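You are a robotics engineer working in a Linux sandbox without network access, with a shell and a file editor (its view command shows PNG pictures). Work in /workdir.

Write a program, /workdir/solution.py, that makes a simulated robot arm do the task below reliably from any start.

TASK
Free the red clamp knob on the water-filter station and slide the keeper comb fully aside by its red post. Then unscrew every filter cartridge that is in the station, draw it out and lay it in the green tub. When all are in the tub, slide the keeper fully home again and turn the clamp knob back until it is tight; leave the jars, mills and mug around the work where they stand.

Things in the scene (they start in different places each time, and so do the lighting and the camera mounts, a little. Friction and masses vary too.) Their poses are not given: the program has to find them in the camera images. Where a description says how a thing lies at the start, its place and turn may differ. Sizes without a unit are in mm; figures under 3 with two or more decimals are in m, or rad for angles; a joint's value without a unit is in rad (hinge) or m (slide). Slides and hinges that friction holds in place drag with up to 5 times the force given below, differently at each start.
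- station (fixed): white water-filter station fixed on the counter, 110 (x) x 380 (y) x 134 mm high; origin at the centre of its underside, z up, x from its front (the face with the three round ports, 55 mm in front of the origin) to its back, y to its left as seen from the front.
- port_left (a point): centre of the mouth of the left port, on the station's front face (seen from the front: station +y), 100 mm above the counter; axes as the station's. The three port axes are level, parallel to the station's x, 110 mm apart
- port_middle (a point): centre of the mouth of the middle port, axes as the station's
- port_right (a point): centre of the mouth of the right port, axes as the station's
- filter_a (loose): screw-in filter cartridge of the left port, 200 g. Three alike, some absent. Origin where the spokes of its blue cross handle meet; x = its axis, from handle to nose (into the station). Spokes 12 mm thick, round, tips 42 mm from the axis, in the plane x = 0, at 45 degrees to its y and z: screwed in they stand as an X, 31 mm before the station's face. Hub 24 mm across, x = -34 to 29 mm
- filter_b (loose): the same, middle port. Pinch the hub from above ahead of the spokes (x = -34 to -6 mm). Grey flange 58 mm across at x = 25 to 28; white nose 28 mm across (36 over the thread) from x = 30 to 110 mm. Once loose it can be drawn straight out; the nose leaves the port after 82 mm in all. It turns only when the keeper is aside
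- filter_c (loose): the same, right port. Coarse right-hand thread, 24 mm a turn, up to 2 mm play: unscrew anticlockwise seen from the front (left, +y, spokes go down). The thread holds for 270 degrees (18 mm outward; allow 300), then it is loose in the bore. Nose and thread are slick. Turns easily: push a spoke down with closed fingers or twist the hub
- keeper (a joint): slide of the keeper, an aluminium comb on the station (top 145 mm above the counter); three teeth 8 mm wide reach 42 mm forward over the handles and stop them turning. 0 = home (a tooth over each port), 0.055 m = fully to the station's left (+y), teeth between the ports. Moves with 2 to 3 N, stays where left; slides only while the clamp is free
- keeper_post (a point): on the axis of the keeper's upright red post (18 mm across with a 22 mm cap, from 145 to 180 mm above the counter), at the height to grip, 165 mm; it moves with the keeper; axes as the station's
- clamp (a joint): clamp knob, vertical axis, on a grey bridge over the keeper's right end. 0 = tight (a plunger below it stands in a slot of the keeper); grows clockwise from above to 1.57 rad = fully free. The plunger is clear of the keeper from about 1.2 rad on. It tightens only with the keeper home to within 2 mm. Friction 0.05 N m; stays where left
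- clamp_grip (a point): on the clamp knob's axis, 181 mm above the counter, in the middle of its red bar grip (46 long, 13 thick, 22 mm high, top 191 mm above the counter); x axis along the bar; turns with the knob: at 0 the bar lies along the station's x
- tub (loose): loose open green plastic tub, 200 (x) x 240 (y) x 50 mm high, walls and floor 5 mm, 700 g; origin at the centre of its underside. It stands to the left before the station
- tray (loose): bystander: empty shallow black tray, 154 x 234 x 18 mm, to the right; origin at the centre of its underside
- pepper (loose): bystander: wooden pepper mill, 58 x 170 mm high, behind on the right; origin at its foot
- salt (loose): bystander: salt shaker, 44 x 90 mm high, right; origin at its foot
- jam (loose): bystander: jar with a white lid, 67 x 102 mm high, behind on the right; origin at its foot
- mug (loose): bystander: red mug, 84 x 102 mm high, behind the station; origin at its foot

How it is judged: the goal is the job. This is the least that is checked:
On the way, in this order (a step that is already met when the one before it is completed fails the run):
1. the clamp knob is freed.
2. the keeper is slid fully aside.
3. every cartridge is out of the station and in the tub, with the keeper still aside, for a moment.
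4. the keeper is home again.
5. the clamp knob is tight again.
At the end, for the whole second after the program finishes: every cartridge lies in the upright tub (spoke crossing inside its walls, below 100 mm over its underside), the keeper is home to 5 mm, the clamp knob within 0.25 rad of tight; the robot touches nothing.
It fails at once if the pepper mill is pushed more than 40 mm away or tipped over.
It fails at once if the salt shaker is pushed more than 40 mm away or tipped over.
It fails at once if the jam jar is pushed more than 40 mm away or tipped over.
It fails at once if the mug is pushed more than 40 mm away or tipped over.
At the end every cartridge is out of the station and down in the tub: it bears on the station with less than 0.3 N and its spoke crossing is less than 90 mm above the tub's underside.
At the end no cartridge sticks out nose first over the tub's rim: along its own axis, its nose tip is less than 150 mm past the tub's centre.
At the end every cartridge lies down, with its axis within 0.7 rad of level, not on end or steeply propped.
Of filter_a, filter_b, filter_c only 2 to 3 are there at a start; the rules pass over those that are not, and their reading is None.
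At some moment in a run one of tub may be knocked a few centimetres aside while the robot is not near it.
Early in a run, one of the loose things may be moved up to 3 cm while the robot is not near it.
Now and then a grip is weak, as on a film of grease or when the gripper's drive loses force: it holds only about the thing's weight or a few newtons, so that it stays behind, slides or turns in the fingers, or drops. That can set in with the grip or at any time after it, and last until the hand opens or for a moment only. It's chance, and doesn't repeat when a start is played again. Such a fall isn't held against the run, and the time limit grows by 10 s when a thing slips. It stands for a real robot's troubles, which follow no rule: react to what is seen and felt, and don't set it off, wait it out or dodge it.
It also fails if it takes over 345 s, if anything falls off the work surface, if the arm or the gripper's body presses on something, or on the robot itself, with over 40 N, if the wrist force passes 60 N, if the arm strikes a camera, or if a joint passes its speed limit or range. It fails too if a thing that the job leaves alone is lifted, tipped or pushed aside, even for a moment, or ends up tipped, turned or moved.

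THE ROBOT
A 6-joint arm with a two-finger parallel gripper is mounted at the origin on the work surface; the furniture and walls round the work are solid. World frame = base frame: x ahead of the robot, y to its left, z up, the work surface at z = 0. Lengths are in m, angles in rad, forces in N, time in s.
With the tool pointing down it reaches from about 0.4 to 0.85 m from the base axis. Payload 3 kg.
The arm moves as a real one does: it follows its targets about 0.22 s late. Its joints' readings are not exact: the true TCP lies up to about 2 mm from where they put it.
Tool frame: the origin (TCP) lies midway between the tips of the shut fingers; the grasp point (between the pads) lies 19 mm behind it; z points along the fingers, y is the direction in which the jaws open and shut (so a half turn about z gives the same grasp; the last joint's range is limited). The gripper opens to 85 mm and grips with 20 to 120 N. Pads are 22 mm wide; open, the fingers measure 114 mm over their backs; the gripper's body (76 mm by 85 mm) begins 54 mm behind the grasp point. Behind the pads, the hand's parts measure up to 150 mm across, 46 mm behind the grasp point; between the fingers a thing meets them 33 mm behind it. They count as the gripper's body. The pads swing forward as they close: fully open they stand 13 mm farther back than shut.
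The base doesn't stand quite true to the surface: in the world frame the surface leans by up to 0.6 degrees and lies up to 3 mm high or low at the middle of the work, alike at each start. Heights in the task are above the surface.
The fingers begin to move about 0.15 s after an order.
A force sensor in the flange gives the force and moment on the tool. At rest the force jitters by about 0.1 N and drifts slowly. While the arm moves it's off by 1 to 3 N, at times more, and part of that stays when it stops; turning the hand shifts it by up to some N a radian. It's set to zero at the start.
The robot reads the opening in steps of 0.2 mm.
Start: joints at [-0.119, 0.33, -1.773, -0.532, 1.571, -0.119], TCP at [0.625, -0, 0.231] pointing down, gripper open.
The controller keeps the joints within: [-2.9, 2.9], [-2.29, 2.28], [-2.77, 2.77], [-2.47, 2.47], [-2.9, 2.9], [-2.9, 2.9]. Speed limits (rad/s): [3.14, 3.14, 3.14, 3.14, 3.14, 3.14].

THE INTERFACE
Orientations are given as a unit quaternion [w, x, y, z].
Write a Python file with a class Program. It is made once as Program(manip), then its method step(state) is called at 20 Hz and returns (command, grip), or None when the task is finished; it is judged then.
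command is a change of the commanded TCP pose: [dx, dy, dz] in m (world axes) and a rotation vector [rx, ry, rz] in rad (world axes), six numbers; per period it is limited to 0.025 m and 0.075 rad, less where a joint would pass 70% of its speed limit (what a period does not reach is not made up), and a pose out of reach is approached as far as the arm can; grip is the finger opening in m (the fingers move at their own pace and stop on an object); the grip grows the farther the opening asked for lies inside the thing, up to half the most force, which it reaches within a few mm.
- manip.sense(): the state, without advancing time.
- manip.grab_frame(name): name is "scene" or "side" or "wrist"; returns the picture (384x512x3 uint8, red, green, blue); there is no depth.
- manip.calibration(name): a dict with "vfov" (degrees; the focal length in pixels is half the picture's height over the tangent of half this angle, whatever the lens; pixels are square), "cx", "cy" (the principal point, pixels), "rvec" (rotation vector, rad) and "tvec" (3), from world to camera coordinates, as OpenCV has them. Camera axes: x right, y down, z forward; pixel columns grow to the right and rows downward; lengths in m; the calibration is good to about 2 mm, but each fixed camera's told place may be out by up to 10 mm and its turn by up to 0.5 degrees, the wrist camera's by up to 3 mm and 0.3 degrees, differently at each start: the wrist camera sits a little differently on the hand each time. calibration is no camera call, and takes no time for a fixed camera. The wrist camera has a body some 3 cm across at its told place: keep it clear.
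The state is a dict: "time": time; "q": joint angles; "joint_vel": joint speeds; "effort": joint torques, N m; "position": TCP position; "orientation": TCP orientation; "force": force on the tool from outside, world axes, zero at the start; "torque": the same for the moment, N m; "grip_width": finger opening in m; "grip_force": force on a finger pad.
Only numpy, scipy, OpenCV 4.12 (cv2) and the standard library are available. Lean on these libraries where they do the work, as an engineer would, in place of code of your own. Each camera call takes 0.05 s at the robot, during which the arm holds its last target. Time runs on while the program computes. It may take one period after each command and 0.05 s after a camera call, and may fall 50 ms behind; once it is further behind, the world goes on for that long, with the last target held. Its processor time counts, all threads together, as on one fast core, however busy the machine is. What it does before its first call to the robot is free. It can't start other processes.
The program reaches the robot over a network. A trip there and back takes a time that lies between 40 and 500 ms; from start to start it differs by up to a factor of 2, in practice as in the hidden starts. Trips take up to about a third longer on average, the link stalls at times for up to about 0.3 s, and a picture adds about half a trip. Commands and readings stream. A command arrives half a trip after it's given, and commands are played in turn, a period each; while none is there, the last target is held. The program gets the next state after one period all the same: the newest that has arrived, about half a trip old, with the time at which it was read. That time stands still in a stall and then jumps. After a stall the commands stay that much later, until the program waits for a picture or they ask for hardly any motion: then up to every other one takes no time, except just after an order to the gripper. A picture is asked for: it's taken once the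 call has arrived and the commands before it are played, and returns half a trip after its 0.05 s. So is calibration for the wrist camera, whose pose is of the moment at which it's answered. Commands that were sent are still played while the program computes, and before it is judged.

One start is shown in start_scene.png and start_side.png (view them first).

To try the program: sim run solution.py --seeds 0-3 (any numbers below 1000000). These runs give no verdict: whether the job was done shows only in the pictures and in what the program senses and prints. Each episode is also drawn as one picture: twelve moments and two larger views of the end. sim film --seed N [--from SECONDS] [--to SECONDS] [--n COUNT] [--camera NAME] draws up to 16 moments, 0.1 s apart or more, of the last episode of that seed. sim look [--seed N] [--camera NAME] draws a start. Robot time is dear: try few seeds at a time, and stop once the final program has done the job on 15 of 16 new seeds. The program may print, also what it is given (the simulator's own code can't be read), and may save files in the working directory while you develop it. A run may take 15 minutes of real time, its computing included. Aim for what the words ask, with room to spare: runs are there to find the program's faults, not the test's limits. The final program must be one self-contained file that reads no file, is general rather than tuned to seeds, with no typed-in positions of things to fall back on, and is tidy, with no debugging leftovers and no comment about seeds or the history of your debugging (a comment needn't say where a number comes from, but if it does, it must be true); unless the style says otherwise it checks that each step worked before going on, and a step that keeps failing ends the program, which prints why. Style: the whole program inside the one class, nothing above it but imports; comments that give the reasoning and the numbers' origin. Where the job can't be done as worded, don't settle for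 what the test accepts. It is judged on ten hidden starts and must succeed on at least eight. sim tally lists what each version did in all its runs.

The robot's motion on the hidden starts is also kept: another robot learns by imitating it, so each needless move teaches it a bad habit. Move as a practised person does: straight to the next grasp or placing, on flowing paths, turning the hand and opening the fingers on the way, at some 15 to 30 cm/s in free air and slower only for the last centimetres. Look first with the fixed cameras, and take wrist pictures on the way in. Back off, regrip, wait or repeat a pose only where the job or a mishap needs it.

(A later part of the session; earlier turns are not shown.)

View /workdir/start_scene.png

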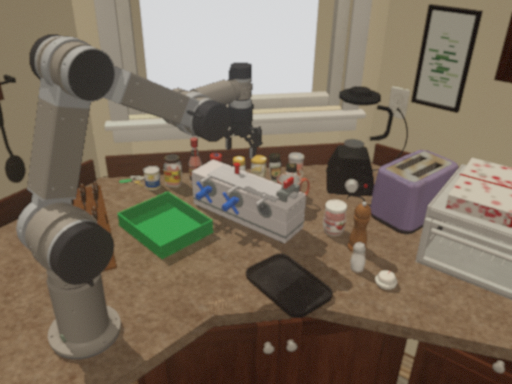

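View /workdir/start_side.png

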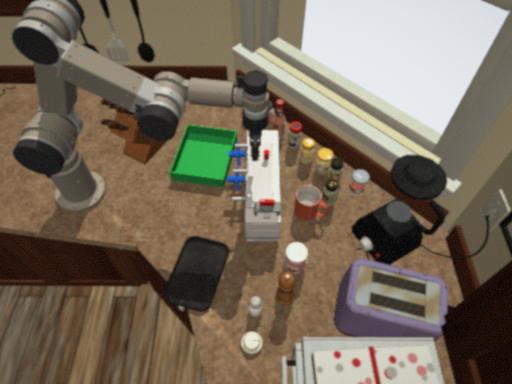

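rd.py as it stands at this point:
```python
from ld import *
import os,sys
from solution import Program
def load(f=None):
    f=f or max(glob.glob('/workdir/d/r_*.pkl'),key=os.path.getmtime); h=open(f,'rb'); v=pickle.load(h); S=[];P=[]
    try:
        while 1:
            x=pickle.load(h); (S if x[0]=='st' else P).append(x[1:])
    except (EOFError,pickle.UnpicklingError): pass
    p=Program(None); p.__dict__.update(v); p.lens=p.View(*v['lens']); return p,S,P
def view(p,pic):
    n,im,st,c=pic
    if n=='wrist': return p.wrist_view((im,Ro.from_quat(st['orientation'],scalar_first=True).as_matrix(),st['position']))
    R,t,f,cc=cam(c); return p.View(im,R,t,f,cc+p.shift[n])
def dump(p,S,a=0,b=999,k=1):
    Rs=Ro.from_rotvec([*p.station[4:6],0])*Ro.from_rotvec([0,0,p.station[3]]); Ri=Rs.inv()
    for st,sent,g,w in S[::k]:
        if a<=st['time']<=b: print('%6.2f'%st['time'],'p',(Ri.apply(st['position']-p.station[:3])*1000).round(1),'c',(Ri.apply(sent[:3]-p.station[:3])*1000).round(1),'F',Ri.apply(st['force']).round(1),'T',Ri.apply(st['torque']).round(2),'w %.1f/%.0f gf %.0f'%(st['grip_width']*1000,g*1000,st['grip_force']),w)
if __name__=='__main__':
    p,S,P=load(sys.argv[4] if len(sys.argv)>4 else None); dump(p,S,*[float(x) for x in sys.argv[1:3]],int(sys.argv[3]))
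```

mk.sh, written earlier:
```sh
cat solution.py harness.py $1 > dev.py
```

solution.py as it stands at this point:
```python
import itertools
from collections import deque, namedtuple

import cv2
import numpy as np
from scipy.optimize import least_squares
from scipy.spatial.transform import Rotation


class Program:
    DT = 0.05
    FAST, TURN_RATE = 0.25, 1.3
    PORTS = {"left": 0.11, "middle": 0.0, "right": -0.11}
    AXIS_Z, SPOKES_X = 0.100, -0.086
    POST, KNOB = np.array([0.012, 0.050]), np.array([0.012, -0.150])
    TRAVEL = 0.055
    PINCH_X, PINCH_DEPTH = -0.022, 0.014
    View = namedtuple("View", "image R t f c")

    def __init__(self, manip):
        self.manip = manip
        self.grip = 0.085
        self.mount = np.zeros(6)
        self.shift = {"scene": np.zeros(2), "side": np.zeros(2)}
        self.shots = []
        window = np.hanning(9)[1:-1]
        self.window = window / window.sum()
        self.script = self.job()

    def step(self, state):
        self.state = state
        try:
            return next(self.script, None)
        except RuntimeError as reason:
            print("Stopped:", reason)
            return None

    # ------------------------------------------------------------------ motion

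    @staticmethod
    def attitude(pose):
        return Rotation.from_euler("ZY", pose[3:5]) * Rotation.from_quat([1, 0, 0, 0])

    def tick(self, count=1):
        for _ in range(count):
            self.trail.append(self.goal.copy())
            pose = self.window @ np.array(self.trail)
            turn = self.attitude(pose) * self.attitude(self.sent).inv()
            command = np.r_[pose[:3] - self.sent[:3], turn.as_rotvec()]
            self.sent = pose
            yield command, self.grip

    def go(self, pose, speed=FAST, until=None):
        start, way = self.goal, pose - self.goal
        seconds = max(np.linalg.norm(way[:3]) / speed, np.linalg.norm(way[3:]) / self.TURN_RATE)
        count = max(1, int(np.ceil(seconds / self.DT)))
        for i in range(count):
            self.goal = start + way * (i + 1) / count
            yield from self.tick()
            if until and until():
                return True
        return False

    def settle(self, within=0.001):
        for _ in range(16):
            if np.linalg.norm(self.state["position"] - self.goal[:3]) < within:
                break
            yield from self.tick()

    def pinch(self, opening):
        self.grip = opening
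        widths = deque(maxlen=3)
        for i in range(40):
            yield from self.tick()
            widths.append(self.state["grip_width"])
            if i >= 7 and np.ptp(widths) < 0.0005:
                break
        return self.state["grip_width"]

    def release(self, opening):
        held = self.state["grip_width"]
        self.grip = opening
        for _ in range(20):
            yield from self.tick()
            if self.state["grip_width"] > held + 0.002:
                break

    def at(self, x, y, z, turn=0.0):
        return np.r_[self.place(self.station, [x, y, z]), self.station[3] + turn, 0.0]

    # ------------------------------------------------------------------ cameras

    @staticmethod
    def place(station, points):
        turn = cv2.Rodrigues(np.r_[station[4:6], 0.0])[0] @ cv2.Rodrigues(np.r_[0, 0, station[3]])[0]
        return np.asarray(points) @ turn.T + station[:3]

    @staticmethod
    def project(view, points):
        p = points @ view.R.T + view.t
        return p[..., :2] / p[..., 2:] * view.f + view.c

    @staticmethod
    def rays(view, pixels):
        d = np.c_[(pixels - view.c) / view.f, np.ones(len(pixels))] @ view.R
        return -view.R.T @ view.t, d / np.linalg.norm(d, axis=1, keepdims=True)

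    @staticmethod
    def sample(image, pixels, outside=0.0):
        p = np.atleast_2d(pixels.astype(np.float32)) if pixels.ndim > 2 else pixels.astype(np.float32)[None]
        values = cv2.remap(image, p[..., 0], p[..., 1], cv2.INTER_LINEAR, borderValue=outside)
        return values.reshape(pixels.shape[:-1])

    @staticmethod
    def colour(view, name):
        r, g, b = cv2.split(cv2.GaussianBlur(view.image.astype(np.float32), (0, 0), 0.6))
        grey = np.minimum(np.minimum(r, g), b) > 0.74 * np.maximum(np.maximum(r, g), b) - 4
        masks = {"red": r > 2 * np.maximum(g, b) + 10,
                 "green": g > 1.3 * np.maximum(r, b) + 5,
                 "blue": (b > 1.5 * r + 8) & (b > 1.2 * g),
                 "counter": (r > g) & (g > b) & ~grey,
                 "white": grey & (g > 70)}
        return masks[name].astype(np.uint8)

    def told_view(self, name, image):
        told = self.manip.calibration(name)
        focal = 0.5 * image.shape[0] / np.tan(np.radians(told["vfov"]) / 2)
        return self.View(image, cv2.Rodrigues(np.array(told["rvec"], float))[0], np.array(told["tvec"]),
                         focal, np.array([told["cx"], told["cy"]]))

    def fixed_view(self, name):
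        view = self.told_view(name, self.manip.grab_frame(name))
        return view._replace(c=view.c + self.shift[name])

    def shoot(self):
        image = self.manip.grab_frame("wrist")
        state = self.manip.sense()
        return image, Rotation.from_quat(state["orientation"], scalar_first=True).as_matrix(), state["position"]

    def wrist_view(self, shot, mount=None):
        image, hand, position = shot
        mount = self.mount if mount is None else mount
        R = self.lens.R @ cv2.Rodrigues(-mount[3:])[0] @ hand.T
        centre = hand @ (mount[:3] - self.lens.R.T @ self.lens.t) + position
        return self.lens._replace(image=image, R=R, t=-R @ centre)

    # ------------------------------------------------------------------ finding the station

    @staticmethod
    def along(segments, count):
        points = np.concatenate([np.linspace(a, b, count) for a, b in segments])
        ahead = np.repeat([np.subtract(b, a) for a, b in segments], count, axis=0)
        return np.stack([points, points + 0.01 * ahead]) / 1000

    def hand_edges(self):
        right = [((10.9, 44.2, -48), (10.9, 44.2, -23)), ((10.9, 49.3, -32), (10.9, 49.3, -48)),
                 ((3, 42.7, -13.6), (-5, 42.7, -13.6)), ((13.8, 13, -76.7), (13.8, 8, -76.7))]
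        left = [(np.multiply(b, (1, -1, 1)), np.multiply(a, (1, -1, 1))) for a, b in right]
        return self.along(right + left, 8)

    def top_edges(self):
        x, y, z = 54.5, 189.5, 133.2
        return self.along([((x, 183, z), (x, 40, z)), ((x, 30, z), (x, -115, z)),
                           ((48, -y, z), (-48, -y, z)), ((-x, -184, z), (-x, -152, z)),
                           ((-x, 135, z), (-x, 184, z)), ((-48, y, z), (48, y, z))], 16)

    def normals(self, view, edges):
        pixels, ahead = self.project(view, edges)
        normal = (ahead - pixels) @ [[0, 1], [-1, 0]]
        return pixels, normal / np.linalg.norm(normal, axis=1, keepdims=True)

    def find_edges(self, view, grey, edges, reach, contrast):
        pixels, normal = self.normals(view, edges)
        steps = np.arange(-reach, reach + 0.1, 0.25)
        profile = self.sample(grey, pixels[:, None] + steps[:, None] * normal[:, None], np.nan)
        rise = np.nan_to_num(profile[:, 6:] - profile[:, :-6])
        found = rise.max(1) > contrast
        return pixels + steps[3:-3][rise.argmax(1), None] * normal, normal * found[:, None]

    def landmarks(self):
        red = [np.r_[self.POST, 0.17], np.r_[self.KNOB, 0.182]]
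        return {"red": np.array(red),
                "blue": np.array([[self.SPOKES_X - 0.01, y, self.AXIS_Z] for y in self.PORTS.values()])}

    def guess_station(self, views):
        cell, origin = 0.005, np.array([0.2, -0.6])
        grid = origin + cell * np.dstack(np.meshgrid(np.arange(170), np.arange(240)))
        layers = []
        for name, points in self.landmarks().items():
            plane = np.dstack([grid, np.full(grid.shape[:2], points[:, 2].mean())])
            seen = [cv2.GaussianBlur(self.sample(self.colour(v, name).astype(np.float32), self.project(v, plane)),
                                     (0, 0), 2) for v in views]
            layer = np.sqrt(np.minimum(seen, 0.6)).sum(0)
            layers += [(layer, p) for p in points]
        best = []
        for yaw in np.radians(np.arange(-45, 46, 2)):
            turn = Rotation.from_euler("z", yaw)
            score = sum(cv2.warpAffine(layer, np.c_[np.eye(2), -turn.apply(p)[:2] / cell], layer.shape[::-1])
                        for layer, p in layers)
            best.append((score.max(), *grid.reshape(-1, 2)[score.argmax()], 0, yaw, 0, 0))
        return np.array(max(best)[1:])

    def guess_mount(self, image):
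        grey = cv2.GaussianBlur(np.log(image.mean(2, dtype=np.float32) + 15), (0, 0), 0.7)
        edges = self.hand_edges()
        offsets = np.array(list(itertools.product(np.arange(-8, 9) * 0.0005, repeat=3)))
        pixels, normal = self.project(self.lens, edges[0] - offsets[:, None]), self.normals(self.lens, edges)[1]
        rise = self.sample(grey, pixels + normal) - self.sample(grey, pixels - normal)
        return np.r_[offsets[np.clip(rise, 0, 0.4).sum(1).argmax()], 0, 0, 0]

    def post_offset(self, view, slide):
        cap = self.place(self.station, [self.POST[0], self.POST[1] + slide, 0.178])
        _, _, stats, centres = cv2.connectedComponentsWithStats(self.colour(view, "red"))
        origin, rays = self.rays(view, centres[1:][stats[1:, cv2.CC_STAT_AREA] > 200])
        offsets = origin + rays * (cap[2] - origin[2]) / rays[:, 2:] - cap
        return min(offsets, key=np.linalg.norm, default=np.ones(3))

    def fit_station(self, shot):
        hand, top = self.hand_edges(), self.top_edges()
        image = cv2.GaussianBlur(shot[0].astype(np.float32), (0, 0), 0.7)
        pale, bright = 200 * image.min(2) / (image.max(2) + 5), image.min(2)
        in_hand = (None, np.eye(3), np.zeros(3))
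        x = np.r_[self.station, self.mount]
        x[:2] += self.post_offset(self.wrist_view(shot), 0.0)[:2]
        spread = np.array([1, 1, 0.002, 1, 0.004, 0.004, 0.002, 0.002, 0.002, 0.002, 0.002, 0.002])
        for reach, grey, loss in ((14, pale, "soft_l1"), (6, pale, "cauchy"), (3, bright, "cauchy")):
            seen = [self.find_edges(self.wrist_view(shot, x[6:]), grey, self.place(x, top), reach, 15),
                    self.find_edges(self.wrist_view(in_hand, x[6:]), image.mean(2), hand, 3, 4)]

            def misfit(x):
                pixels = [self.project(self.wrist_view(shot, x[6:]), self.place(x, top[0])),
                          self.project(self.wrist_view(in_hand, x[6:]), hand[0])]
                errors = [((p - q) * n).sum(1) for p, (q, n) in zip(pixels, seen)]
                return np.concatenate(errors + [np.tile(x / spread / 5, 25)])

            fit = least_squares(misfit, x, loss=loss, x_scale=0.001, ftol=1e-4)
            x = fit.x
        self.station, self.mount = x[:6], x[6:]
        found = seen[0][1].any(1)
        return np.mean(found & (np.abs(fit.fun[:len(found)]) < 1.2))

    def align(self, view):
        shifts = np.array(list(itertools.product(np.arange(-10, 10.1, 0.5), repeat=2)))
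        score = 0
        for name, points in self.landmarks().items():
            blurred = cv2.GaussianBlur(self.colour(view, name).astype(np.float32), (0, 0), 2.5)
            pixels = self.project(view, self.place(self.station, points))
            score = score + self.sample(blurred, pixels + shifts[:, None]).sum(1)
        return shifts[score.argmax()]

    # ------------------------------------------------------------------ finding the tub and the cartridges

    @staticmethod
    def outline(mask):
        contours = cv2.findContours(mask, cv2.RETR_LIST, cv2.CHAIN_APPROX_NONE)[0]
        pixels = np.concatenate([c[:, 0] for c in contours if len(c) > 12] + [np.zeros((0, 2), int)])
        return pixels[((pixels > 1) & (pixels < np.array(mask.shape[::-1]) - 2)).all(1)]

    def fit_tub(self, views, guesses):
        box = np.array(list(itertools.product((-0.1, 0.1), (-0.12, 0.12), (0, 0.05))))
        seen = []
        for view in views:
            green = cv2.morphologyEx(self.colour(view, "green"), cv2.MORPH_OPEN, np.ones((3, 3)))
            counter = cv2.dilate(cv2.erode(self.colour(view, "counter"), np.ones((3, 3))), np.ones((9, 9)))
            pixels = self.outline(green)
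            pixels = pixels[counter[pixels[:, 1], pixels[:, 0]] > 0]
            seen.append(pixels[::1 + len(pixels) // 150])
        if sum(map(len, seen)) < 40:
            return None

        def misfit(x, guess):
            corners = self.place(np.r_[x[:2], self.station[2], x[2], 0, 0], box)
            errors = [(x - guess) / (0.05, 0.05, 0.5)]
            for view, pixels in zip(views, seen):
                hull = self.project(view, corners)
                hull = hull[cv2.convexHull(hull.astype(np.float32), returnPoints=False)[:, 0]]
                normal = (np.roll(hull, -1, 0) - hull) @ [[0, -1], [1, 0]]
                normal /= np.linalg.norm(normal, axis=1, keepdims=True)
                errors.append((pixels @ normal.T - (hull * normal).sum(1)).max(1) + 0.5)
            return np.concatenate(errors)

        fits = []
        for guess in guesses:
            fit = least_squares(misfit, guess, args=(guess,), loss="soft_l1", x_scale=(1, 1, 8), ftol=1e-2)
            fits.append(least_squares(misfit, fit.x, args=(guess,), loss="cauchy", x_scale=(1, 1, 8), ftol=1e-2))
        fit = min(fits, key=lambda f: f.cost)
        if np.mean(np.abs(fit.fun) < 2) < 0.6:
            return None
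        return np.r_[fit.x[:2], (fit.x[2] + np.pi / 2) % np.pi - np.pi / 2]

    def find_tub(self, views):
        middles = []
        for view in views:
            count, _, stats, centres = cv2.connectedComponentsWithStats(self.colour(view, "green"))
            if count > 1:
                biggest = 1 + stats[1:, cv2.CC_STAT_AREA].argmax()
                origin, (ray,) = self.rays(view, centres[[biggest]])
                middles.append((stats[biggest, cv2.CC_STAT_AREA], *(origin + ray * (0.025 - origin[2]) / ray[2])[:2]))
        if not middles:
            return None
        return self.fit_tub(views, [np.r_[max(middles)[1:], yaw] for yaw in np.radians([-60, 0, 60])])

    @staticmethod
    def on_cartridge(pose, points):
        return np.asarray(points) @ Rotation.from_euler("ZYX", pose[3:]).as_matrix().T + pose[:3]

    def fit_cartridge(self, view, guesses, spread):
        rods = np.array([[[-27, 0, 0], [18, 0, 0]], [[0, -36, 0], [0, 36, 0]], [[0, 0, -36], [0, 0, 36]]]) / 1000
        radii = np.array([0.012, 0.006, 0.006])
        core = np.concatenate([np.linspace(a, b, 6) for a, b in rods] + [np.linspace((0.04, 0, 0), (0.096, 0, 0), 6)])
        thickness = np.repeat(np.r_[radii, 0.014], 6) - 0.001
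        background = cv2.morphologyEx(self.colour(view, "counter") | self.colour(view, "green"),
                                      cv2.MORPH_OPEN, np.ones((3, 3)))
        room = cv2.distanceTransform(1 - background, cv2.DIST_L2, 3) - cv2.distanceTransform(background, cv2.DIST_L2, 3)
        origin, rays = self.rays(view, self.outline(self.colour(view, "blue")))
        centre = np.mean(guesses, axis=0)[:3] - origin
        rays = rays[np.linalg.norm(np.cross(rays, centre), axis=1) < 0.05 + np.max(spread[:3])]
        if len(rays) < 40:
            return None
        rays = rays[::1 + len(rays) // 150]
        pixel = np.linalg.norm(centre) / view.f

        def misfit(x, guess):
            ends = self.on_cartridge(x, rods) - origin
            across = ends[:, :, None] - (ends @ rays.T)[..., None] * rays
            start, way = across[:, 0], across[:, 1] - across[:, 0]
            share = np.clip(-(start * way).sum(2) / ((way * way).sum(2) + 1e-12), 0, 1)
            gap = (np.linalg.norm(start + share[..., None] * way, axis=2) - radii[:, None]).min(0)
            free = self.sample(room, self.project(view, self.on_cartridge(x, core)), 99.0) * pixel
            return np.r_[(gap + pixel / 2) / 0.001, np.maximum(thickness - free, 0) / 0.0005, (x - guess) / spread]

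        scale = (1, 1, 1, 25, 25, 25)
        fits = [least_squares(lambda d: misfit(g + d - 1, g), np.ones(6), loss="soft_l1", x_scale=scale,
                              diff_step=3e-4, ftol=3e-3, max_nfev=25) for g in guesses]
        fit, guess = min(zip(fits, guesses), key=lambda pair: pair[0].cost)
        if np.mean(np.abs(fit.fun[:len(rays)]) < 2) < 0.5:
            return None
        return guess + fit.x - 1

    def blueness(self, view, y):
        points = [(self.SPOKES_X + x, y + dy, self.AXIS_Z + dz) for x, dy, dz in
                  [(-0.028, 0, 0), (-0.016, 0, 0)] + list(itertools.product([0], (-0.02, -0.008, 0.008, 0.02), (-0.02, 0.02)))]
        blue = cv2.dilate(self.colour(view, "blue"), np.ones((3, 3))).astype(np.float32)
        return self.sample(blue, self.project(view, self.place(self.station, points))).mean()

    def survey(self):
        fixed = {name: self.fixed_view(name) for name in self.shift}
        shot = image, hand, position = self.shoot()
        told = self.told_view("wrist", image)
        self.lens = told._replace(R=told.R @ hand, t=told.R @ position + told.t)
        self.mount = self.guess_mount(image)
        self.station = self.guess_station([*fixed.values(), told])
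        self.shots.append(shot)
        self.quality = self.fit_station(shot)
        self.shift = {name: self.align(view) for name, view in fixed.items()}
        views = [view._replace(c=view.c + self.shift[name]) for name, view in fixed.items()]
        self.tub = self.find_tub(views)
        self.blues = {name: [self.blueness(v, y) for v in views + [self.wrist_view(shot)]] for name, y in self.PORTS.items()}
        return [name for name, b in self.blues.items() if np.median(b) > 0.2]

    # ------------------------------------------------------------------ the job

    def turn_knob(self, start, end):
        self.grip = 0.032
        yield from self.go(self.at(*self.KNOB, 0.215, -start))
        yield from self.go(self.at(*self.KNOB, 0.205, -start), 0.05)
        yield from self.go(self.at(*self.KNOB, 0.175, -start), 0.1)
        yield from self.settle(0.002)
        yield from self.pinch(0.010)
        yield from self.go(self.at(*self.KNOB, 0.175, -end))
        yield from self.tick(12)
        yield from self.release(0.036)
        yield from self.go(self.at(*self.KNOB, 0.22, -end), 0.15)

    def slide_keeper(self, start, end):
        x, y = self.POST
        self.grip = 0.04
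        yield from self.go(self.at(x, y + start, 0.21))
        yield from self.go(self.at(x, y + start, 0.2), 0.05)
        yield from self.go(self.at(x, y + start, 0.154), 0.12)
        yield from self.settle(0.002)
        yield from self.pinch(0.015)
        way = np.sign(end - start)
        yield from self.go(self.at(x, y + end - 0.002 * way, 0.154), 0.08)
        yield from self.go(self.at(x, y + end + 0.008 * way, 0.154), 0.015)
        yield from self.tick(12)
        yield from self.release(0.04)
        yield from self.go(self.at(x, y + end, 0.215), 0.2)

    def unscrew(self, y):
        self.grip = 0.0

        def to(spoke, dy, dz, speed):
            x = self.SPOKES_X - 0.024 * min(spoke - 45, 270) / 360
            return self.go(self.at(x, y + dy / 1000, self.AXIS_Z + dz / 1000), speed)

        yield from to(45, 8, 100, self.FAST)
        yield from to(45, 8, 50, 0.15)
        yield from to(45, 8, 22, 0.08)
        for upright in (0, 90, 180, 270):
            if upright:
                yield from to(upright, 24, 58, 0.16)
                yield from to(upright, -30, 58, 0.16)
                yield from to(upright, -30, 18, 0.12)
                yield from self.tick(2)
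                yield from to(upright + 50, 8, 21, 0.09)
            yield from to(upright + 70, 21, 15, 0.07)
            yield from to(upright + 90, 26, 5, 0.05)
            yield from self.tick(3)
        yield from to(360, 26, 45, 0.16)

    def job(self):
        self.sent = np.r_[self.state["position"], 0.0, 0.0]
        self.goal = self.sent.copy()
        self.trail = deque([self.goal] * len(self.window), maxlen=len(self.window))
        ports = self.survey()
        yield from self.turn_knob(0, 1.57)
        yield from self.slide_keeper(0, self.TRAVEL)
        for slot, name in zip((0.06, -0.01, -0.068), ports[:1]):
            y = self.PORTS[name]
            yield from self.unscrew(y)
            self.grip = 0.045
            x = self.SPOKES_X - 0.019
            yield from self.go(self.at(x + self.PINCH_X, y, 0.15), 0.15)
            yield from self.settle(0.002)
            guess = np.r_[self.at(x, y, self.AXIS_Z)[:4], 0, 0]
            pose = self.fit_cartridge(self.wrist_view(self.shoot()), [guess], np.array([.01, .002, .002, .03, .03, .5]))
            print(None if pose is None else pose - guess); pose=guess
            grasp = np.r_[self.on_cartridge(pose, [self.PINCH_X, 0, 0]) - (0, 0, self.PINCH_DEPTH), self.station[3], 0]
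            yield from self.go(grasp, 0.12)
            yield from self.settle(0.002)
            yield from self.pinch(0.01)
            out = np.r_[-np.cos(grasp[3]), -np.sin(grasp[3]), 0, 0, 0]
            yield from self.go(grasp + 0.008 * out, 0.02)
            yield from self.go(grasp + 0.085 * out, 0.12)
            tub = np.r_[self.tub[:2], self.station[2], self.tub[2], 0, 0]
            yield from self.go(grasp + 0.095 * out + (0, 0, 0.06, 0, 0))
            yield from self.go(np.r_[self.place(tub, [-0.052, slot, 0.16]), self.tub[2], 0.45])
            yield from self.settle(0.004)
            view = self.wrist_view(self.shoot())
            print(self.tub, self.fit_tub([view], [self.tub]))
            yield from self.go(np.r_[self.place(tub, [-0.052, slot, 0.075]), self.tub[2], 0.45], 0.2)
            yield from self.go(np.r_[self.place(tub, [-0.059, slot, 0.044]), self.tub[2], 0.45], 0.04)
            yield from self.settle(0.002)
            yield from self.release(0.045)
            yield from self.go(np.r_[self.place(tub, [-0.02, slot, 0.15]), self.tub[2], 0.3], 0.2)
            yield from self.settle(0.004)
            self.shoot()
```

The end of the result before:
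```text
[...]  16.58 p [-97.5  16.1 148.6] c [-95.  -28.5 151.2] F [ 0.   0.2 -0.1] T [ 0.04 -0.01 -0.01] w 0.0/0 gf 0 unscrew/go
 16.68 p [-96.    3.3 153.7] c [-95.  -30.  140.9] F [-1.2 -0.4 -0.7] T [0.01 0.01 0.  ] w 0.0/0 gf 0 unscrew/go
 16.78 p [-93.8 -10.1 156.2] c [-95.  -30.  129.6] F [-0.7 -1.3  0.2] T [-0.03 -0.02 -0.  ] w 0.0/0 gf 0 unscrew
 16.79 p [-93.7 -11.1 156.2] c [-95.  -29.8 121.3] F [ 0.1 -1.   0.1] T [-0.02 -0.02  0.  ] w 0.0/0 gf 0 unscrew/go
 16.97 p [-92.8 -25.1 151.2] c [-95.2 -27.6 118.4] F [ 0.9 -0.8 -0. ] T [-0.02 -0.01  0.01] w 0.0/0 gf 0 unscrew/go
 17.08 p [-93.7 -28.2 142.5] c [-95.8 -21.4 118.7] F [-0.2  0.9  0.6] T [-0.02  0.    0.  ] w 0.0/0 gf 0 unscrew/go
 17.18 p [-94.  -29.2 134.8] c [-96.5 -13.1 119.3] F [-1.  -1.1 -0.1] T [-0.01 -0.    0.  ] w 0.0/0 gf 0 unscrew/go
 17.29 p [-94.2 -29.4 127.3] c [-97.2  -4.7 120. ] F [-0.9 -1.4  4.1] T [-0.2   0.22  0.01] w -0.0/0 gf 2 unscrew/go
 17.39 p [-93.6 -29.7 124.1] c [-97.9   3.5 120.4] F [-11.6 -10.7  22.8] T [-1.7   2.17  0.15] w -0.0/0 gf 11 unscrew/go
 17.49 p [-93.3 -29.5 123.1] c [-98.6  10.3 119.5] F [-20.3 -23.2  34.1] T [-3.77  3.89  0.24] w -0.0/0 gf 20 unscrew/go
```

```bash
cd /workdir; python3 - <<'E'
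s=open('solution.py').read()
a=s.index("        yield from to(45, 8, 100"); b=s.index("    def job")
s=s[:a]+'''        yield from to(45, 8, 100, self.FAST)
        yield from to(45, 8, 50, 0.15)
        yield from to(45, 8, 21, 0.08)
        for upright in (0, 90, 180, 270):
            if upright:
                yield from to(upright, 21, 56, 0.16)
                yield from to(upright, -31, 56, 0.16)
                yield from to(upright, -31, 16, 0.12)
                yield from self.tick(3)
                yield from to(upright + 50, 8, 19, 0.09)
            yield from to(upright + 70, 21, 12, 0.07)
            yield from to(upright + 90, *((30, -3) if upright == 270 else (23, 1)), 0.05)
            yield from self.tick(3)
        yield from to(360, 28, 45, 0.16)

'''+s[b:]
s=s.replace('''        yield from self.go(self.at(x, y + end + 0.008 * way, 0.154), 0.015)
''','''        yield from self.go(self.at(x, y + end + 0.004 * way, 0.154), 0.02)
''').replace("self.pinch(0.015)","self.pinch(0.020)")
open('solution.py','w').write(s)
E
sh mk.sh; sim run dev.py --seeds 2; python3 sweep.py;  python3 rd.py 8.5 11.3 3 | cut -c1-120;python3 rd.py 13 21 1 | grep -v 'gf 0'| cut -c1-100;  python3 rd.py 21 40 2 | cut -c1-120
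```

```text
seed 2: ran (31.7 s, 0.22 s of it while the program computed)
  peaks (forces smoothed over 0.04 s; joint_speed as a share of its limit): {'wrist_N': 23.56, 'joint_speed': 0.4}
  printed:
    /workdir/d/r_658_-2.pkl
    [-0.00478567 -0.0015334  -0.00917692  0.02537857 -0.02862883  0.00013336]
    [ 0.47997701  0.21108785 -0.03629848] [ 0.48008016  0.20955563 -0.01740724]
seed 2 drawn, picture: /workdir/pics/film_18_2.png
1 run
port 0 9.35 s  maxF 10.2
(0, 0) ('jam', array([18., 10.]))
(2.5, 0) ('jam', array([ 8., 15.]))
(-2.5, 0) ('jam', array([16., 13.]))
(0, 2.5) ([42, 131, 220], 322, 'hub 3.7 tooth -2.5 alpha 9 back 0.00')
(0, -2.5) ('jam', array([14., 15.]))
cmd ('jam', array([22.,  5.]))
  8.52 p [ 12.3  50.1 154.8] c [ 12.  50. 154.] F [ 0.5 -0.7  0.1] T [0.   0.   0.01] w 40.0/20 gf 0 slide_keeper/pinch
  8.65 p [ 12.3  50.1 154.7] c [ 12.  50. 154.] F [ 0.5 -0.6 -0.1] T [0.   0.   0.01] w 29.2/20 gf 0 slide_keeper/pinch
  8.82 p [ 12.3  50.6 154.8] c [ 12.  50. 154.] F [0.  2.8 1.7] T [0.65 0.09 0.  ] w 20.6/20 gf 26 slide_keeper/pinch
  8.96 p [ 12.3  50.6 154.8] c [ 12.   52.2 154. ] F [-0.4  3.   1.9] T [0.65 0.08 0.01] w 20.6/20 gf 26 slide_keeper/go
  9.11 p [ 12.3  50.6 154.8] c [ 12.   61.4 154. ] F [-0.4  2.9  1.7] T [ 0.65  0.08 -0.  ] w 20.6/20 gf 26 slide_keeper
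  9.26 p [ 12.2  50.8 154.6] c [ 12.   72.7 154. ] F [ 2.  -7.2 11.1] T [-1.16 -0.29 -0.01] w 20.6/20 gf 27 slide_keeper
  9.41 p [ 12.1  55.1 154.5] c [ 12.   84.1 154. ] F [10.6 -9.6 18.8] T [-1.52 -1.87 -0.01] w 20.6/20 gf 27 slide_keeper
  9.57 p [ 12.3  65.5 154.5] c [ 12.   95.3 154. ] F [ 1.9 -9.8 17.2] T [-1.51 -0.26 -0.03] w 20.6/20 gf 27 slide_keeper
  9.62 p [ 12.4  69.1 154.5] c [ 12.  103.4 154. ] F [-1.8 -9.9 16.5] T [-1.52  0.26 -0.03] w 20.6/20 gf 27 slide_keeper
  9.85 p [ 12.5  85.7 154.6] c [ 12. 107. 154.] F [-3.9 -9.6 17.6] T [-1.48  0.69 -0.04] w 20.6/20 gf 27 slide_keeper
 10.00 p [ 12.5  93.8 154.6] c [ 12.  108.8 154. ] F [-5.2 -9.4 19.2] T [-1.48  0.79 -0.04] w 20.6/20 gf 27 slide_keeper
 10.15 p [ 12.5  99.8 154.6] c [ 12. 109. 154.] F [-4.9 -9.7 18.2] T [-1.46  0.82 -0.04] w 20.6/20 gf 27 slide_keeper
 10.32 p [ 12.5 103.8 154.6] c [ 12. 109. 154.] F [-4.5 -9.4 18.1] T [-1.45  0.84 -0.03] w 20.6/20 gf 27 slide_keeper
 10.47 p [ 12.5 105.4 154.6] c [ 12. 109. 154.] F [-5.2 -9.7 18.7] T [-1.45  0.84 -0.03] w 20.6/40 gf 27 slide_keeper/re
 10.62 p [ 12.5 105.8 154.6] c [ 12. 109. 154.] F [ -5.3 -10.7  19. ] T [-1.6   0.88 -0.03] w 20.6/40 gf 27 slide_keeper
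 10.75 p [ 12.3 105.9 154.3] c [ 12.  109.  154.3] F [ 0.4 -0.2  0.5] T [ 0.07 -0.01 -0.01] w 23.0/40 gf 0 slide_keeper/
 10.92 p [ 10.8 107.2 152.1] c [ 12.  108.3 164.4] F [ 0.  -1.  -0.3] T [0.02 0.02 0.01] w 40.0/40 gf 0 slide_keeper/go
 11.06 p [ 11.5 107.9 153.2] c [ 12.  106.7 188.9] F [ 0.1 -0.8  0.1] T [ 0.01 -0.01  0.01] w 40.0/40 gf 0 slide_keeper/
 11.20 p [ 10.7 108.1 155.6] c [  7.3 100.7 209.3] F [-0.1 -0.1 -0.8] T [ 0.01  0.01 -0.01] w 40.0/0 gf 0 unscrew/go
 13.06 p [-85.4  11.9 118.6] c [-88.8  22.8 102.3] F [ 0.8 -0.2  6.2] T [ 0.13 -0.04  0.  ] w -0.0/0
 13.11 p [-85.5  13.6 116.6] c [-88.9  22.9 101.7] F [0.9 0.1 4.3] T [ 0.16 -0.02  0.  ] w 0.0/0 gf 
 13.32 p [-87.7  19.8 107.1] c [-89.   22.4 117. ] F [ 1.  -0.7  1.9] T [-0.12 -0.12 -0.  ] w -0.0/0
 13.42 p [-88.2  21.3 105. ] c [-89.   21.9 132.4] F [ 0.3 -2.1  1.3] T [-0.17 -0.12  0.  ] w -0.0/0
 15.22 p [-93.2   4.8 116.6] c [-94.2  21.7 107.6] F [ 1.5 -0.7  0. ] T [-0.16 -0.2  -0.01] w -0.0/0
 15.27 p [-93.8   8.  115.6] c [-94.5  22.2 105.5] F [-0.4 -3.8  0.1] T [-0.56 -0.03 -0.  ] w -0.0/0
 15.42 p [-94.   16.1 112.6] c [-94.9  22.9 101.7] F [ 0.  -1.7  1. ] T [-0.22  0.09  0.01] w -0.0/0
 15.57 p [-93.1  20.4 109. ] c [-95.   22.7 110.4] F [-1.7 -1.2  2.1] T [-0.24  0.22  0.  ] w -0.0/0
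 15.62 p [-92.6  21.3 107.9] c [-95.   22.4 117. ] F [-0.8 -1.8  1.5] T [-0.2   0.18 -0.  ] w -0.0/0
 17.47 p [-97.   -7.8 118. ] c [-99.9  21.  109.6] F [ 0.4 -2.1 -0.1] T [-0.14 -0.1   0.  ] w -0.0/0
 17.66 p [-99.8   7.2 116. ] c [-100.8   22.8  102.3] F [ 0.7 -2.7  1.2] T [-0.32 -0.23 -0.01] w -0.
 17.71 p [-100.7   10.3  114.5] c [-100.9   22.9  101.7] F [ 1.4 -2.3  0.9] T [-0.13 -0.27 -0.01] w 
 17.77 p [-100.8   13.3  113.3] c [-101.    22.9  102.6] F [-0.1 -4.6  0.3] T [-0.74 -0.08 -0.01] w 
 17.96 p [-99.8  20.1 108.9] c [-101.    22.1  124.6] F [-1.1 -1.5  1. ] T [-0.13  0.18  0.  ] w -0.
 18.02 p [-99.3  21.2 107.6] c [-101.    21.9  132.4] F [-2.1 -2.4  2.7] T [-0.16  0.4   0.02] w -0.
 18.06 p [-98.9  21.7 106.8] c [-101.    21.3  140. ] F [-1.8 -1.2  2.2] T [-0.11  0.34  0.01] w -0.
 18.11 p [-98.7  22.2 106.3] c [-101.    19.9  146.6] F [-1.4 -0.8  1.5] T [-0.11  0.24  0.01] w -0.
 19.65 p [-101.5  -18.4  118.5] c [-104.    18.1  113.3] F [ 1.1 -2.3  1.1] T [-0.22 -0.06  0.  ] w 
 19.72 p [-102.2  -12.6  118.4] c [-104.    20.2  111.6] F [ 0.9 -4.5  3.1] T [-0.45 -0.12 -0.  ] w 
 19.87 p [-104.3    0.4  117.3] c [-104.    24.9  105.6] F [ 0.8 -1.2  1.1] T [-0.18 -0.26 -0.01] w 
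 19.92 p [-105.2    4.1  116.3] c [-104.    26.1  103.4] F [ 1.  -1.5  0.6] T [-0.22 -0.3  -0.02] w 
 19.95 p [-105.8    6.4  115.4] c [-104.    27.4  101.4] F [ 2.9 -3.4  0.1] T [-0.58 -0.45 -0.01] w 
 20.06 p [-106.1   13.   113.1] c [-104.    29.3   98.2] F [-1.1 -3.   1. ] T [-0.44  0.15 -0.  ] w 
 20.12 p [-105.5   16.   112.2] c [-104.    29.7   97.7] F [-0.4 -1.7  1.1] T [-0.24  0.14  0.  ] w 
 20.17 p [-105.1   18.3  111. ] c [-104.    29.9   98.4] F [-1.  -2.3  1. ] T [-0.26  0.13  0.  ] w 
 20.21 p [-104.8   19.8  109.8] c [-104.    29.8  100.9] F [-1.5 -4.1  2.4] T [-0.77  0.27  0.  ] w 
 20.27 p [-104.4   21.9  108. ] c [-104.    29.7  105.2] F [-0.5 -1.9  1. ] T [-0.34  0.07 -0.  ] w 
 20.46 p [-104.    27.2  101.7] c [-104.2   28.4  131.1] F [-2.1 -2.5  5.5] T [-0.48  0.41 -0.  ] w 
 20.51 p [-103.9   27.9  100.9] c [-104.9   27.2  137. ] F [-4.4 -5.2  6.9] T [-0.88  0.75  0.03] w 
 20.56 p [-103.8   28.3  100.9] c [-106.6   25.   141.6] F [-3.1 -4.7  2.3] T [-0.73  0.55  0.05] w 
 20.61 p [-103.6   28.7  101.1] c [-109.5   21.3  144.8] F [-4.4 -4.6 -0.4] T [-0.72  0.7   0.07] w 
 20.65 p [-103.6   28.9  101.4] c [-113.4   16.6  146.8] F [-4.  -2.9 -3.5] T [-0.48  0.62  0.09] w 
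 21.04 p [-105.6   26.8  140.3] c [-127.    0.  150.] F [0.3 1.4 1.6] T [ 0.05 -0.05 -0.02] w 29.6/45 gf 0 settle
 21.16 p [-112.8   17.6  146.6] c [-127.    0.  150.] F [-0.6 -0.5 -0.8] T [ 0.01  0.02 -0.  ] w 44.6/45 gf 0 settle
 21.27 p [-119.5    9.2  149.1] c [-127.    0.  150.] F [-0.5  0.  -0.1] T [-0.02  0.02  0.  ] w 45.0/45 gf 0 settle
 21.36 p [-122.9    4.7  150.1] c [-127.    0.  150.] F [-0.4 -0.4  0.5] T [-0.01  0.02  0.01] w 45.0/45 gf 0 settle
 21.47 p [-124.9    1.9  150.5] c [-127.    0.  150.] F [-0.3 -0.5  0. ] T [-0.01  0.01 -0.01] w 45.0/45 gf 0 settle
 21.78 p [-126.5    0.   150.6] c [-127.     0.   148.8] F [ 0.1 -0.4  0.2] T [0.   0.01 0.01] w 45.0/45 gf 0 go
 21.88 p [-126.6   -0.   150.6] c [-127.    0.  143.] F [ 0.7 -0.6  0.4] T [0.   0.02 0.01] w 45.0/45 gf 0 go
 21.98 p [-126.8   -0.1  150.4] c [-127.     0.   132.6] F [ 0.6 -0.7  0. ] T [ 0. -0.  0.] w 45.0/45 gf 0 go
 22.08 p [-127.7   -0.1  149.6] c [-127.     0.   120.9] F [ 0.3 -0.4  0.4] T [0.   0.04 0.01] w 45.0/45 gf 0 go
 22.18 p [-127.    -0.1  145.9] c [-127.     0.   109.3] F [-0.3  0.3  1.4] T [-0.01 -0.   -0.01] w 45.0/45 gf 0 go
 22.28 p [-126.8   -0.   137.3] c [-127.     0.    97.9] F [-0.2 -0.7  1. ] T [-0.  0.  0.] w 45.0/45 gf 0 settle
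 22.38 p [-126.8    0.   127. ] c [-127.     0.    89.4] F [ 1.3 -0.8  1.3] T [-0.    0.    0.01] w 45.0/45 gf 0 settle
 22.48 p [-126.7    0.   116.2] c [-127.     0.    86.2] F [ 0.2 -0.4 -0.3] T [-0.01  0.01  0.  ] w 45.0/45 gf 0 settle
 22.58 p [-126.8    0.1  105.8] c [-127.     0.1   86. ] F [ 0.5 -1.5 -0.2] T [ 0.01  0.   -0.  ] w 45.0/45 gf 0 settle
 22.67 p [-126.8    0.1   98.6] c [-127.     0.1   86. ] F [-0.1 -0.5 -0.3] T [ 0.01  0.   -0.  ] w 45.0/45 gf 0 settle
 22.78 p [-126.8    0.1   92. ] c [-127.     0.1   86. ] F [-1.  -0.4  0.6] T [-0.01  0.01 -0.  ] w 45.0/45 gf 0 settle
 22.87 p [-126.8    0.1   89.4] c [-127.     0.1   86. ] F [ 0.2 -0.4  0.2] T [-0.    0.01  0.  ] w 45.0/45 gf 0 settle
 22.97 p [-126.8    0.1   87.9] c [-127.     0.1   86. ] F [-0.2 -0.5  0.3] T [-0.    0.01 -0.  ] w 45.0/10 gf 0 pinch
 23.07 p [-126.8    0.1   87.2] c [-127.     0.1   86. ] F [-0.2 -0.3  0.5] T [-0.    0.01 -0.  ] w 45.0/10 gf 0 pinch
 23.18 p [-126.8    0.1   86.8] c [-127.     0.1   86. ] F [-0.  -0.3  0.8] T [-0. -0. -0.] w 45.0/10 gf 0 pinch
 23.28 p [-126.8    0.1   86.7] c [-127.     0.1   86. ] F [-0.5 -0.5  1. ] T [-0.01 -0.    0.  ] w 39.1/10 gf 0 pinch
 23.38 p [-126.8    0.1   86.7] c [-127.     0.1   86. ] F [-0.3  0.4  0.9] T [ 0.04  0.01 -0.01] w 25.4/10 gf 0 pinch
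 23.48 p [-126.7   -0.2   86.7] c [-127.     0.1   86. ] F [-1.8  0.9  3. ] T [0.32 0.24 0.15] w 21.8/10 gf 60 pinch
 23.57 p [-126.7   -0.3   86.7] c [-127.2    0.1   86. ] F [-1.6  0.9  3. ] T [0.32 0.21 0.15] w 21.8/10 gf 60 go
 23.68 p [-126.7   -0.3   86.7] c [-128.1    0.1   86. ] F [-1.7  1.4  3.1] T [0.34 0.24 0.15] w 21.8/10 gf 60 go
 23.78 p [-126.7   -0.3   86.7] c [-129.7    0.1   86. ] F [-2.   0.7  3. ] T [0.29 0.26 0.13] w 21.8/10 gf 60 go
 23.88 p [-126.7   -0.3   86.7] c [-131.5    0.1   86. ] F [1.3 0.  3.3] T [ 0.13 -0.3   0.05] w 21.8/10 gf 60 go
 23.98 p [-127.4   -0.3   86.4] c [-133.4    0.1   86. ] F [ 2.4 -0.4  5.2] T [ 0.06 -0.56  0.01] w 21.8/10 gf 60 go
 24.08 p [-128.6   -0.3   85.7] c [-137.9    0.1   86. ] F [ 4.7 -0.1  9.1] T [ 0.08 -0.98  0.01] w 21.8/10 gf 61 go
 24.18 p [-130.    -0.4   85. ] c [-147.     0.1   86. ] F [ 7.1  0.3 10.3] T [ 0.15 -1.35  0.02] w 21.8/10 gf 61 go
 24.24 p [-131.3   -0.4   84.3] c [-158.7    0.1   86.1] F [ 8.8  0.3 11.8] T [ 0.15 -1.84  0.03] w 21.8/10 gf 61 go
 24.38 p [-136.    -0.4   84.1] c [-170.6    0.1   86.1] F [ 8.7 -0.9 11.6] T [ 0.07 -1.78 -0.  ] w 21.8/10 gf 61 go
 24.47 p [-142.8   -0.5   83.3] c [-182.4    0.1   86.1] F [ 1.5 -0.9  4.5] T [ 0.01 -0.28  0.01] w 21.8/10 gf 60 go
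 24.57 p [-153.9   -0.6   82.3] c [-194.2    0.1   86.1] F [ 0.9 -0.8 -1.1] T [ 0.   -0.07  0.  ] w 21.8/10 gf 60 go
 24.68 p [-164.4   -0.8   82.5] c [-205.3    0.    88.5] F [ 0.7 -1.  -2.3] T [0.   0.01 0.01] w 21.8/10 gf 60 go
 24.77 p [-175.6   -0.9   82.6] c [-213.2   -0.   100.5] F [ 0.9 -0.1 -2.3] T [-0.    0.06  0.01] w 21.8/10 gf 60 go
 24.88 p [-187.1   -1.    82.9] c [-218.     0.4  121.7] F [ 0.6 -0.1 -1.8] T [0.   0.07 0.01] w 21.8/10 gf 60 go
 24.98 p [-198.7   -1.2   86.1] c [-221.9    6.9  139.7] F [-0.8  0.3 -4.1] T [0.01 0.15 0.01] w 21.8/10 gf 60 go
 25.06 p [-203.4   -1.3   94.3] c [-225.8   24.7  147.2] F [-0.3 -0.2 -2.6] T [0.01 0.04 0.01] w 21.8/10 gf 60 go
 25.06 p [-203.4   -1.3   94.3] c [-229.7   48.6  149.1] F [-0.3 -0.2 -2.6] T [0.01 0.04 0.01] w 21.8/10 gf 60 go
 25.28 p [-218.7   -0.1  122.6] c [-233.6   73.1  150.6] F [-0.2 -1.  -1.9] T [-0.03  0.05 -0.  ] w 21.8/10 gf 60 go
 25.38 p [-222.8    4.5  130.1] c [-237.5   97.5  152.1] F [-1.3 -1.4 -1.9] T [-0.07  0.06 -0.01] w 21.8/10 gf 60 go
 25.46 p [-225.1   13.6  135.7] c [-241.4  121.9  153.6] F [-0.9 -2.  -2. ] T [-0.09  0.03 -0.01] w 21.8/10 gf 60 go
 25.58 p [-228.8   36.2  140.7] c [-245.2  146.3  155.1] F [ 0.4 -1.2 -1.7] T [-0.02 -0.02  0.  ] w 21.8/10 gf 60 go
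 25.68 p [-231.9   57.9  143.6] c [-249.1  170.7  156.6] F [-0.2 -0.7 -2. ] T [-0.01 -0.06 -0.01] w 21.8/10 gf 60 go
 25.78 p [-234.3   81.2  148.4] c [-253.   195.1  158.1] F [ 0.8 -0.2 -2. ] T [ 0.   -0.11  0.01] w 21.8/10 gf 60 go
 25.88 p [-237.6  105.1  150.7] c [-256.8  219.   159.6] F [ 1.3 -0.9 -2.9] T [ 0.01 -0.15  0.01] w 21.8/10 gf 60 settle
 25.98 p [-241.1  129.2  152.4] c [-259.7  236.9  160.7] F [ 0.4 -1.1 -3. ] T [ 0.01 -0.19 -0.  ] w 21.8/10 gf 60 settle
 26.08 p [-244.7  153.5  154. ] c [-260.7  243.4  161.1] F [-0.4 -1.2 -1.4] T [ 0.03 -0.24 -0.01] w 21.8/10 gf 60 settle
 26.18 p [-248.2  177.8  155.6] c [-260.8  243.9  161.1] F [-0.4 -0.8 -3.5] T [ 0.04 -0.29  0.  ] w 21.8/10 gf 60 settle
 26.27 p [-251.1  197.1  156.9] c [-260.8  243.9  161.1] F [-1.2 -0.6 -3.5] T [ 0.08 -0.32 -0.02] w 21.8/10 gf 60 settle
 26.37 p [-254.4  216.1  158.1] c [-260.8  243.9  161.1] F [ 0.1  0.2 -3.8] T [ 0.11 -0.37 -0.03] w 21.8/10 gf 60 settle
 26.37 p [-254.4  216.1  158.1] c [-260.8  243.9  161.1] F [ 0.1  0.2 -3.8] T [ 0.11 -0.37 -0.03] w 21.8/10 gf 60 settle
 26.57 p [-258.3  235.   159.7] c [-260.8  243.9  161.1] F [ 0.3 -1.3 -3.2] T [ 0.09 -0.4  -0.01] w 21.8/10 gf 60 settle
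 26.68 p [-259.3  239.6  160.7] c [-260.8  243.9  160.8] F [ 0.1 -0.5 -2.4] T [ 0.07 -0.4  -0.01] w 21.8/10 gf 60 go
 26.97 p [-260.4  243.3  161.5] c [-260.8  243.9  155.7] F [ 0.  -0.7 -2.8] T [ 0.06 -0.41  0.  ] w 21.8/10 gf 60 go
 27.07 p [-260.5  243.6  161.5] c [-260.8  244.   141.9] F [ 0.1 -0.7 -2.8] T [ 0.05 -0.41 -0.01] w 21.8/10 gf 60 go
 27.17 p [-260.7  243.7  160.7] c [-260.8  244.   123.3] F [ 0.5 -0.8 -2.3] T [ 0.05 -0.4  -0.01] w 21.8/10 gf 60 go
 27.26 p [-259.7  244.3  158.3] c [-260.8  244.1  104.5] F [-0.3  0.1 -1.2] T [ 0.05 -0.38 -0.01] w 21.8/10 gf 60 go
 27.38 p [-258.7  244.9  146.7] c [-260.9  244.1   87.1] F [-1.  -0.1 -2.7] T [ 0.04 -0.38 -0.01] w 21.8/10 gf 60 go
 27.47 p [-258.7  244.9  132.9] c [-261.4  244.2   75.7] F [ 0.1 -0.7 -2.9] T [ 0.06 -0.39  0.  ] w 21.8/10 gf 60 go
 27.57 p [-258.5  245.1  116.1] c [-262.2  244.1   70.3] F [ 0.7 -0.9 -3.6] T [ 0.05 -0.4   0.01] w 21.8/10 gf 60 go
 27.67 p [-258.7  245.1   99.9] c [-263.   244.    66.4] F [ 0.4 -0.5 -2.9] T [ 0.04 -0.43  0.01] w 21.8/10 gf 60 go
 27.77 p [-259.2  244.9   86.2] c [-263.9  244.    62.6] F [ 0.4 -0.6 -3.1] T [ 0.05 -0.42 -0.  ] w 21.8/10 gf 60 go
 27.88 p [-259.9  244.5   77.6] c [-264.8  243.9   58.7] F [-0.3 -0.9 -2.5] T [ 0.04 -0.42 -0.  ] w 21.8/10 gf 60 go
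 27.97 p [-261.2  244.4   71.7] c [-265.7  243.8   54.8] F [ 0.9  0.5 -2.3] T [ 0.05 -0.4   0.02] w 21.8/10 gf 60 go
 28.07 p [-262.8  244.5   66.1] c [-266.5  243.8   50.9] F [ 0.2  0.  -2.2] T [ 0.05 -0.4  -0.  ] w 21.8/10 gf 60 go
 28.18 p [-263.8  244.3   61.7] c [-267.3  243.7   47.4] F [-0.1 -0.5 -1.1] T [ 0.06 -0.4   0.  ] w 21.8/10 gf 60 settle
 28.27 p [-264.5  244.3   57.8] c [-267.8  243.7   45.5] F [-0.6 -1.1  2.9] T [ 0.04 -0.4   0.  ] w 21.8/10 gf 60 settle
 28.36 p [-265.1  244.2   54.6] c [-267.9  243.7   45.1] F [-0.9 -0.6  5.5] T [ 0.04 -0.41  0.  ] w 21.8/10 gf 61 settle
 28.48 p [-266.2  243.9   50.4] c [-267.9  243.7   45.1] F [1.7 0.2 2.8] T [ 0.09 -0.72  0.01] w 21.8/10 gf 61 settle
 28.57 p [-266.9  243.9   48. ] c [-267.9  243.7   45.1] F [ 0.9 -0.7  2.7] T [ 0.03 -0.75 -0.01] w 21.8/10 gf 61 settle
 28.67 p [-267.2  243.8   46.8] c [-267.9  243.7   45.1] F [ 0.3 -0.9  4.1] T [-0.06 -0.55 -0.  ] w 21.8/45 gf 61 releas
 28.76 p [-267.4  243.7   46.3] c [-267.9  243.7   45.1] F [-0.5 -0.7  4.7] T [-0.06 -0.46 -0.02] w 21.8/45 gf 61 releas
 28.88 p [-267.4  243.8   46. ] c [-267.9  243.7   45.1] F [0.9 0.7 3.5] T [ 0.24 -0.67  0.04] w 21.8/45 gf 61 release
 28.97 p [-267.6  243.6   45.7] c [-267.7  243.7   45.4] F [ 0.5 -0.6 -0.4] T [ 0.02 -0.31  0.01] w 25.4/45 gf 0 go
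 29.06 p [-267.9  243.5   45.4] c [-266.   243.8   50.2] F [ 0.3 -0.2 -0.4] T [ 0.04 -0.29  0.01] w 38.8/45 gf 0 go
 29.18 p [-267.9  243.5   45.4] c [-261.2  244.2   63.1] F [ 0.2 -0.4 -0.2] T [ 0.04 -0.3   0.  ] w 45.0/45 gf 0 go
 29.27 p [-267.9  243.5   45.4] c [-254.9  244.7   80.4] F [ 0.2 -0.3 -0.9] T [ 0.05 -0.27  0.  ] w 45.0/45 gf 0 go
 29.37 p [-267.5  243.7   46.5] c [-248.4  245.2   98.1] F [ 0.5 -0.6 -1.1] T [ 0.05 -0.3  -0.01] w 45.0/45 gf 0 go
 29.46 p [-266.2  244.4   53.7] c [-241.9  245.8  115.8] F [ 0.5  0.1 -1.4] T [ 0.09 -0.3  -0.02] w 45.0/45 gf 0 go
 29.57 p [-260.5  244.6   69.7] c [-235.5  246.3  133.1] F [ 0.7 -0.6 -1. ] T [ 0.03 -0.28 -0.  ] w 45.0/45 gf 0 settle
 29.68 p [-253.5  245.8   87. ] c [-230.8  246.6  146. ] F [-0.8 -0.6 -0.3] T [ 0.04 -0.27  0.  ] w 45.0/45 gf 0 settle
 29.77 p [-247.6  246.7  102.9] c [-229.   246.8  150.8] F [-0.7 -0.1 -1.2] T [ 0.04 -0.25 -0.01] w 45.0/45 gf 0 settle
 29.87 p [-241.2  247.5  120. ] c [-228.9  246.8  151.1] F [-0.6 -1.4 -1.4] T [ 0.05 -0.23 -0.01] w 45.0/45 gf 0 settle
 29.98 p [-235.7  248.3  135.4] c [-228.9  246.8  151.1] F [-0.9 -1.7  0.3] T [ 0.03 -0.21 -0.  ] w 45.0/45 gf 0 settle
 30.07 p [-232.8  248.6  144. ] c [-228.9  246.8  151.1] F [ 0.6 -1.1 -1.3] T [ 0.04 -0.2  -0.  ] w 45.0/45 gf 0 settle
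 30.18 p [-230.9  248.1  148.2] c [-228.9  246.8  151.1] F [-0.4  0.5 -0.6] T [ 0.04 -0.2  -0.01] w 45.0/45 gf 0
```

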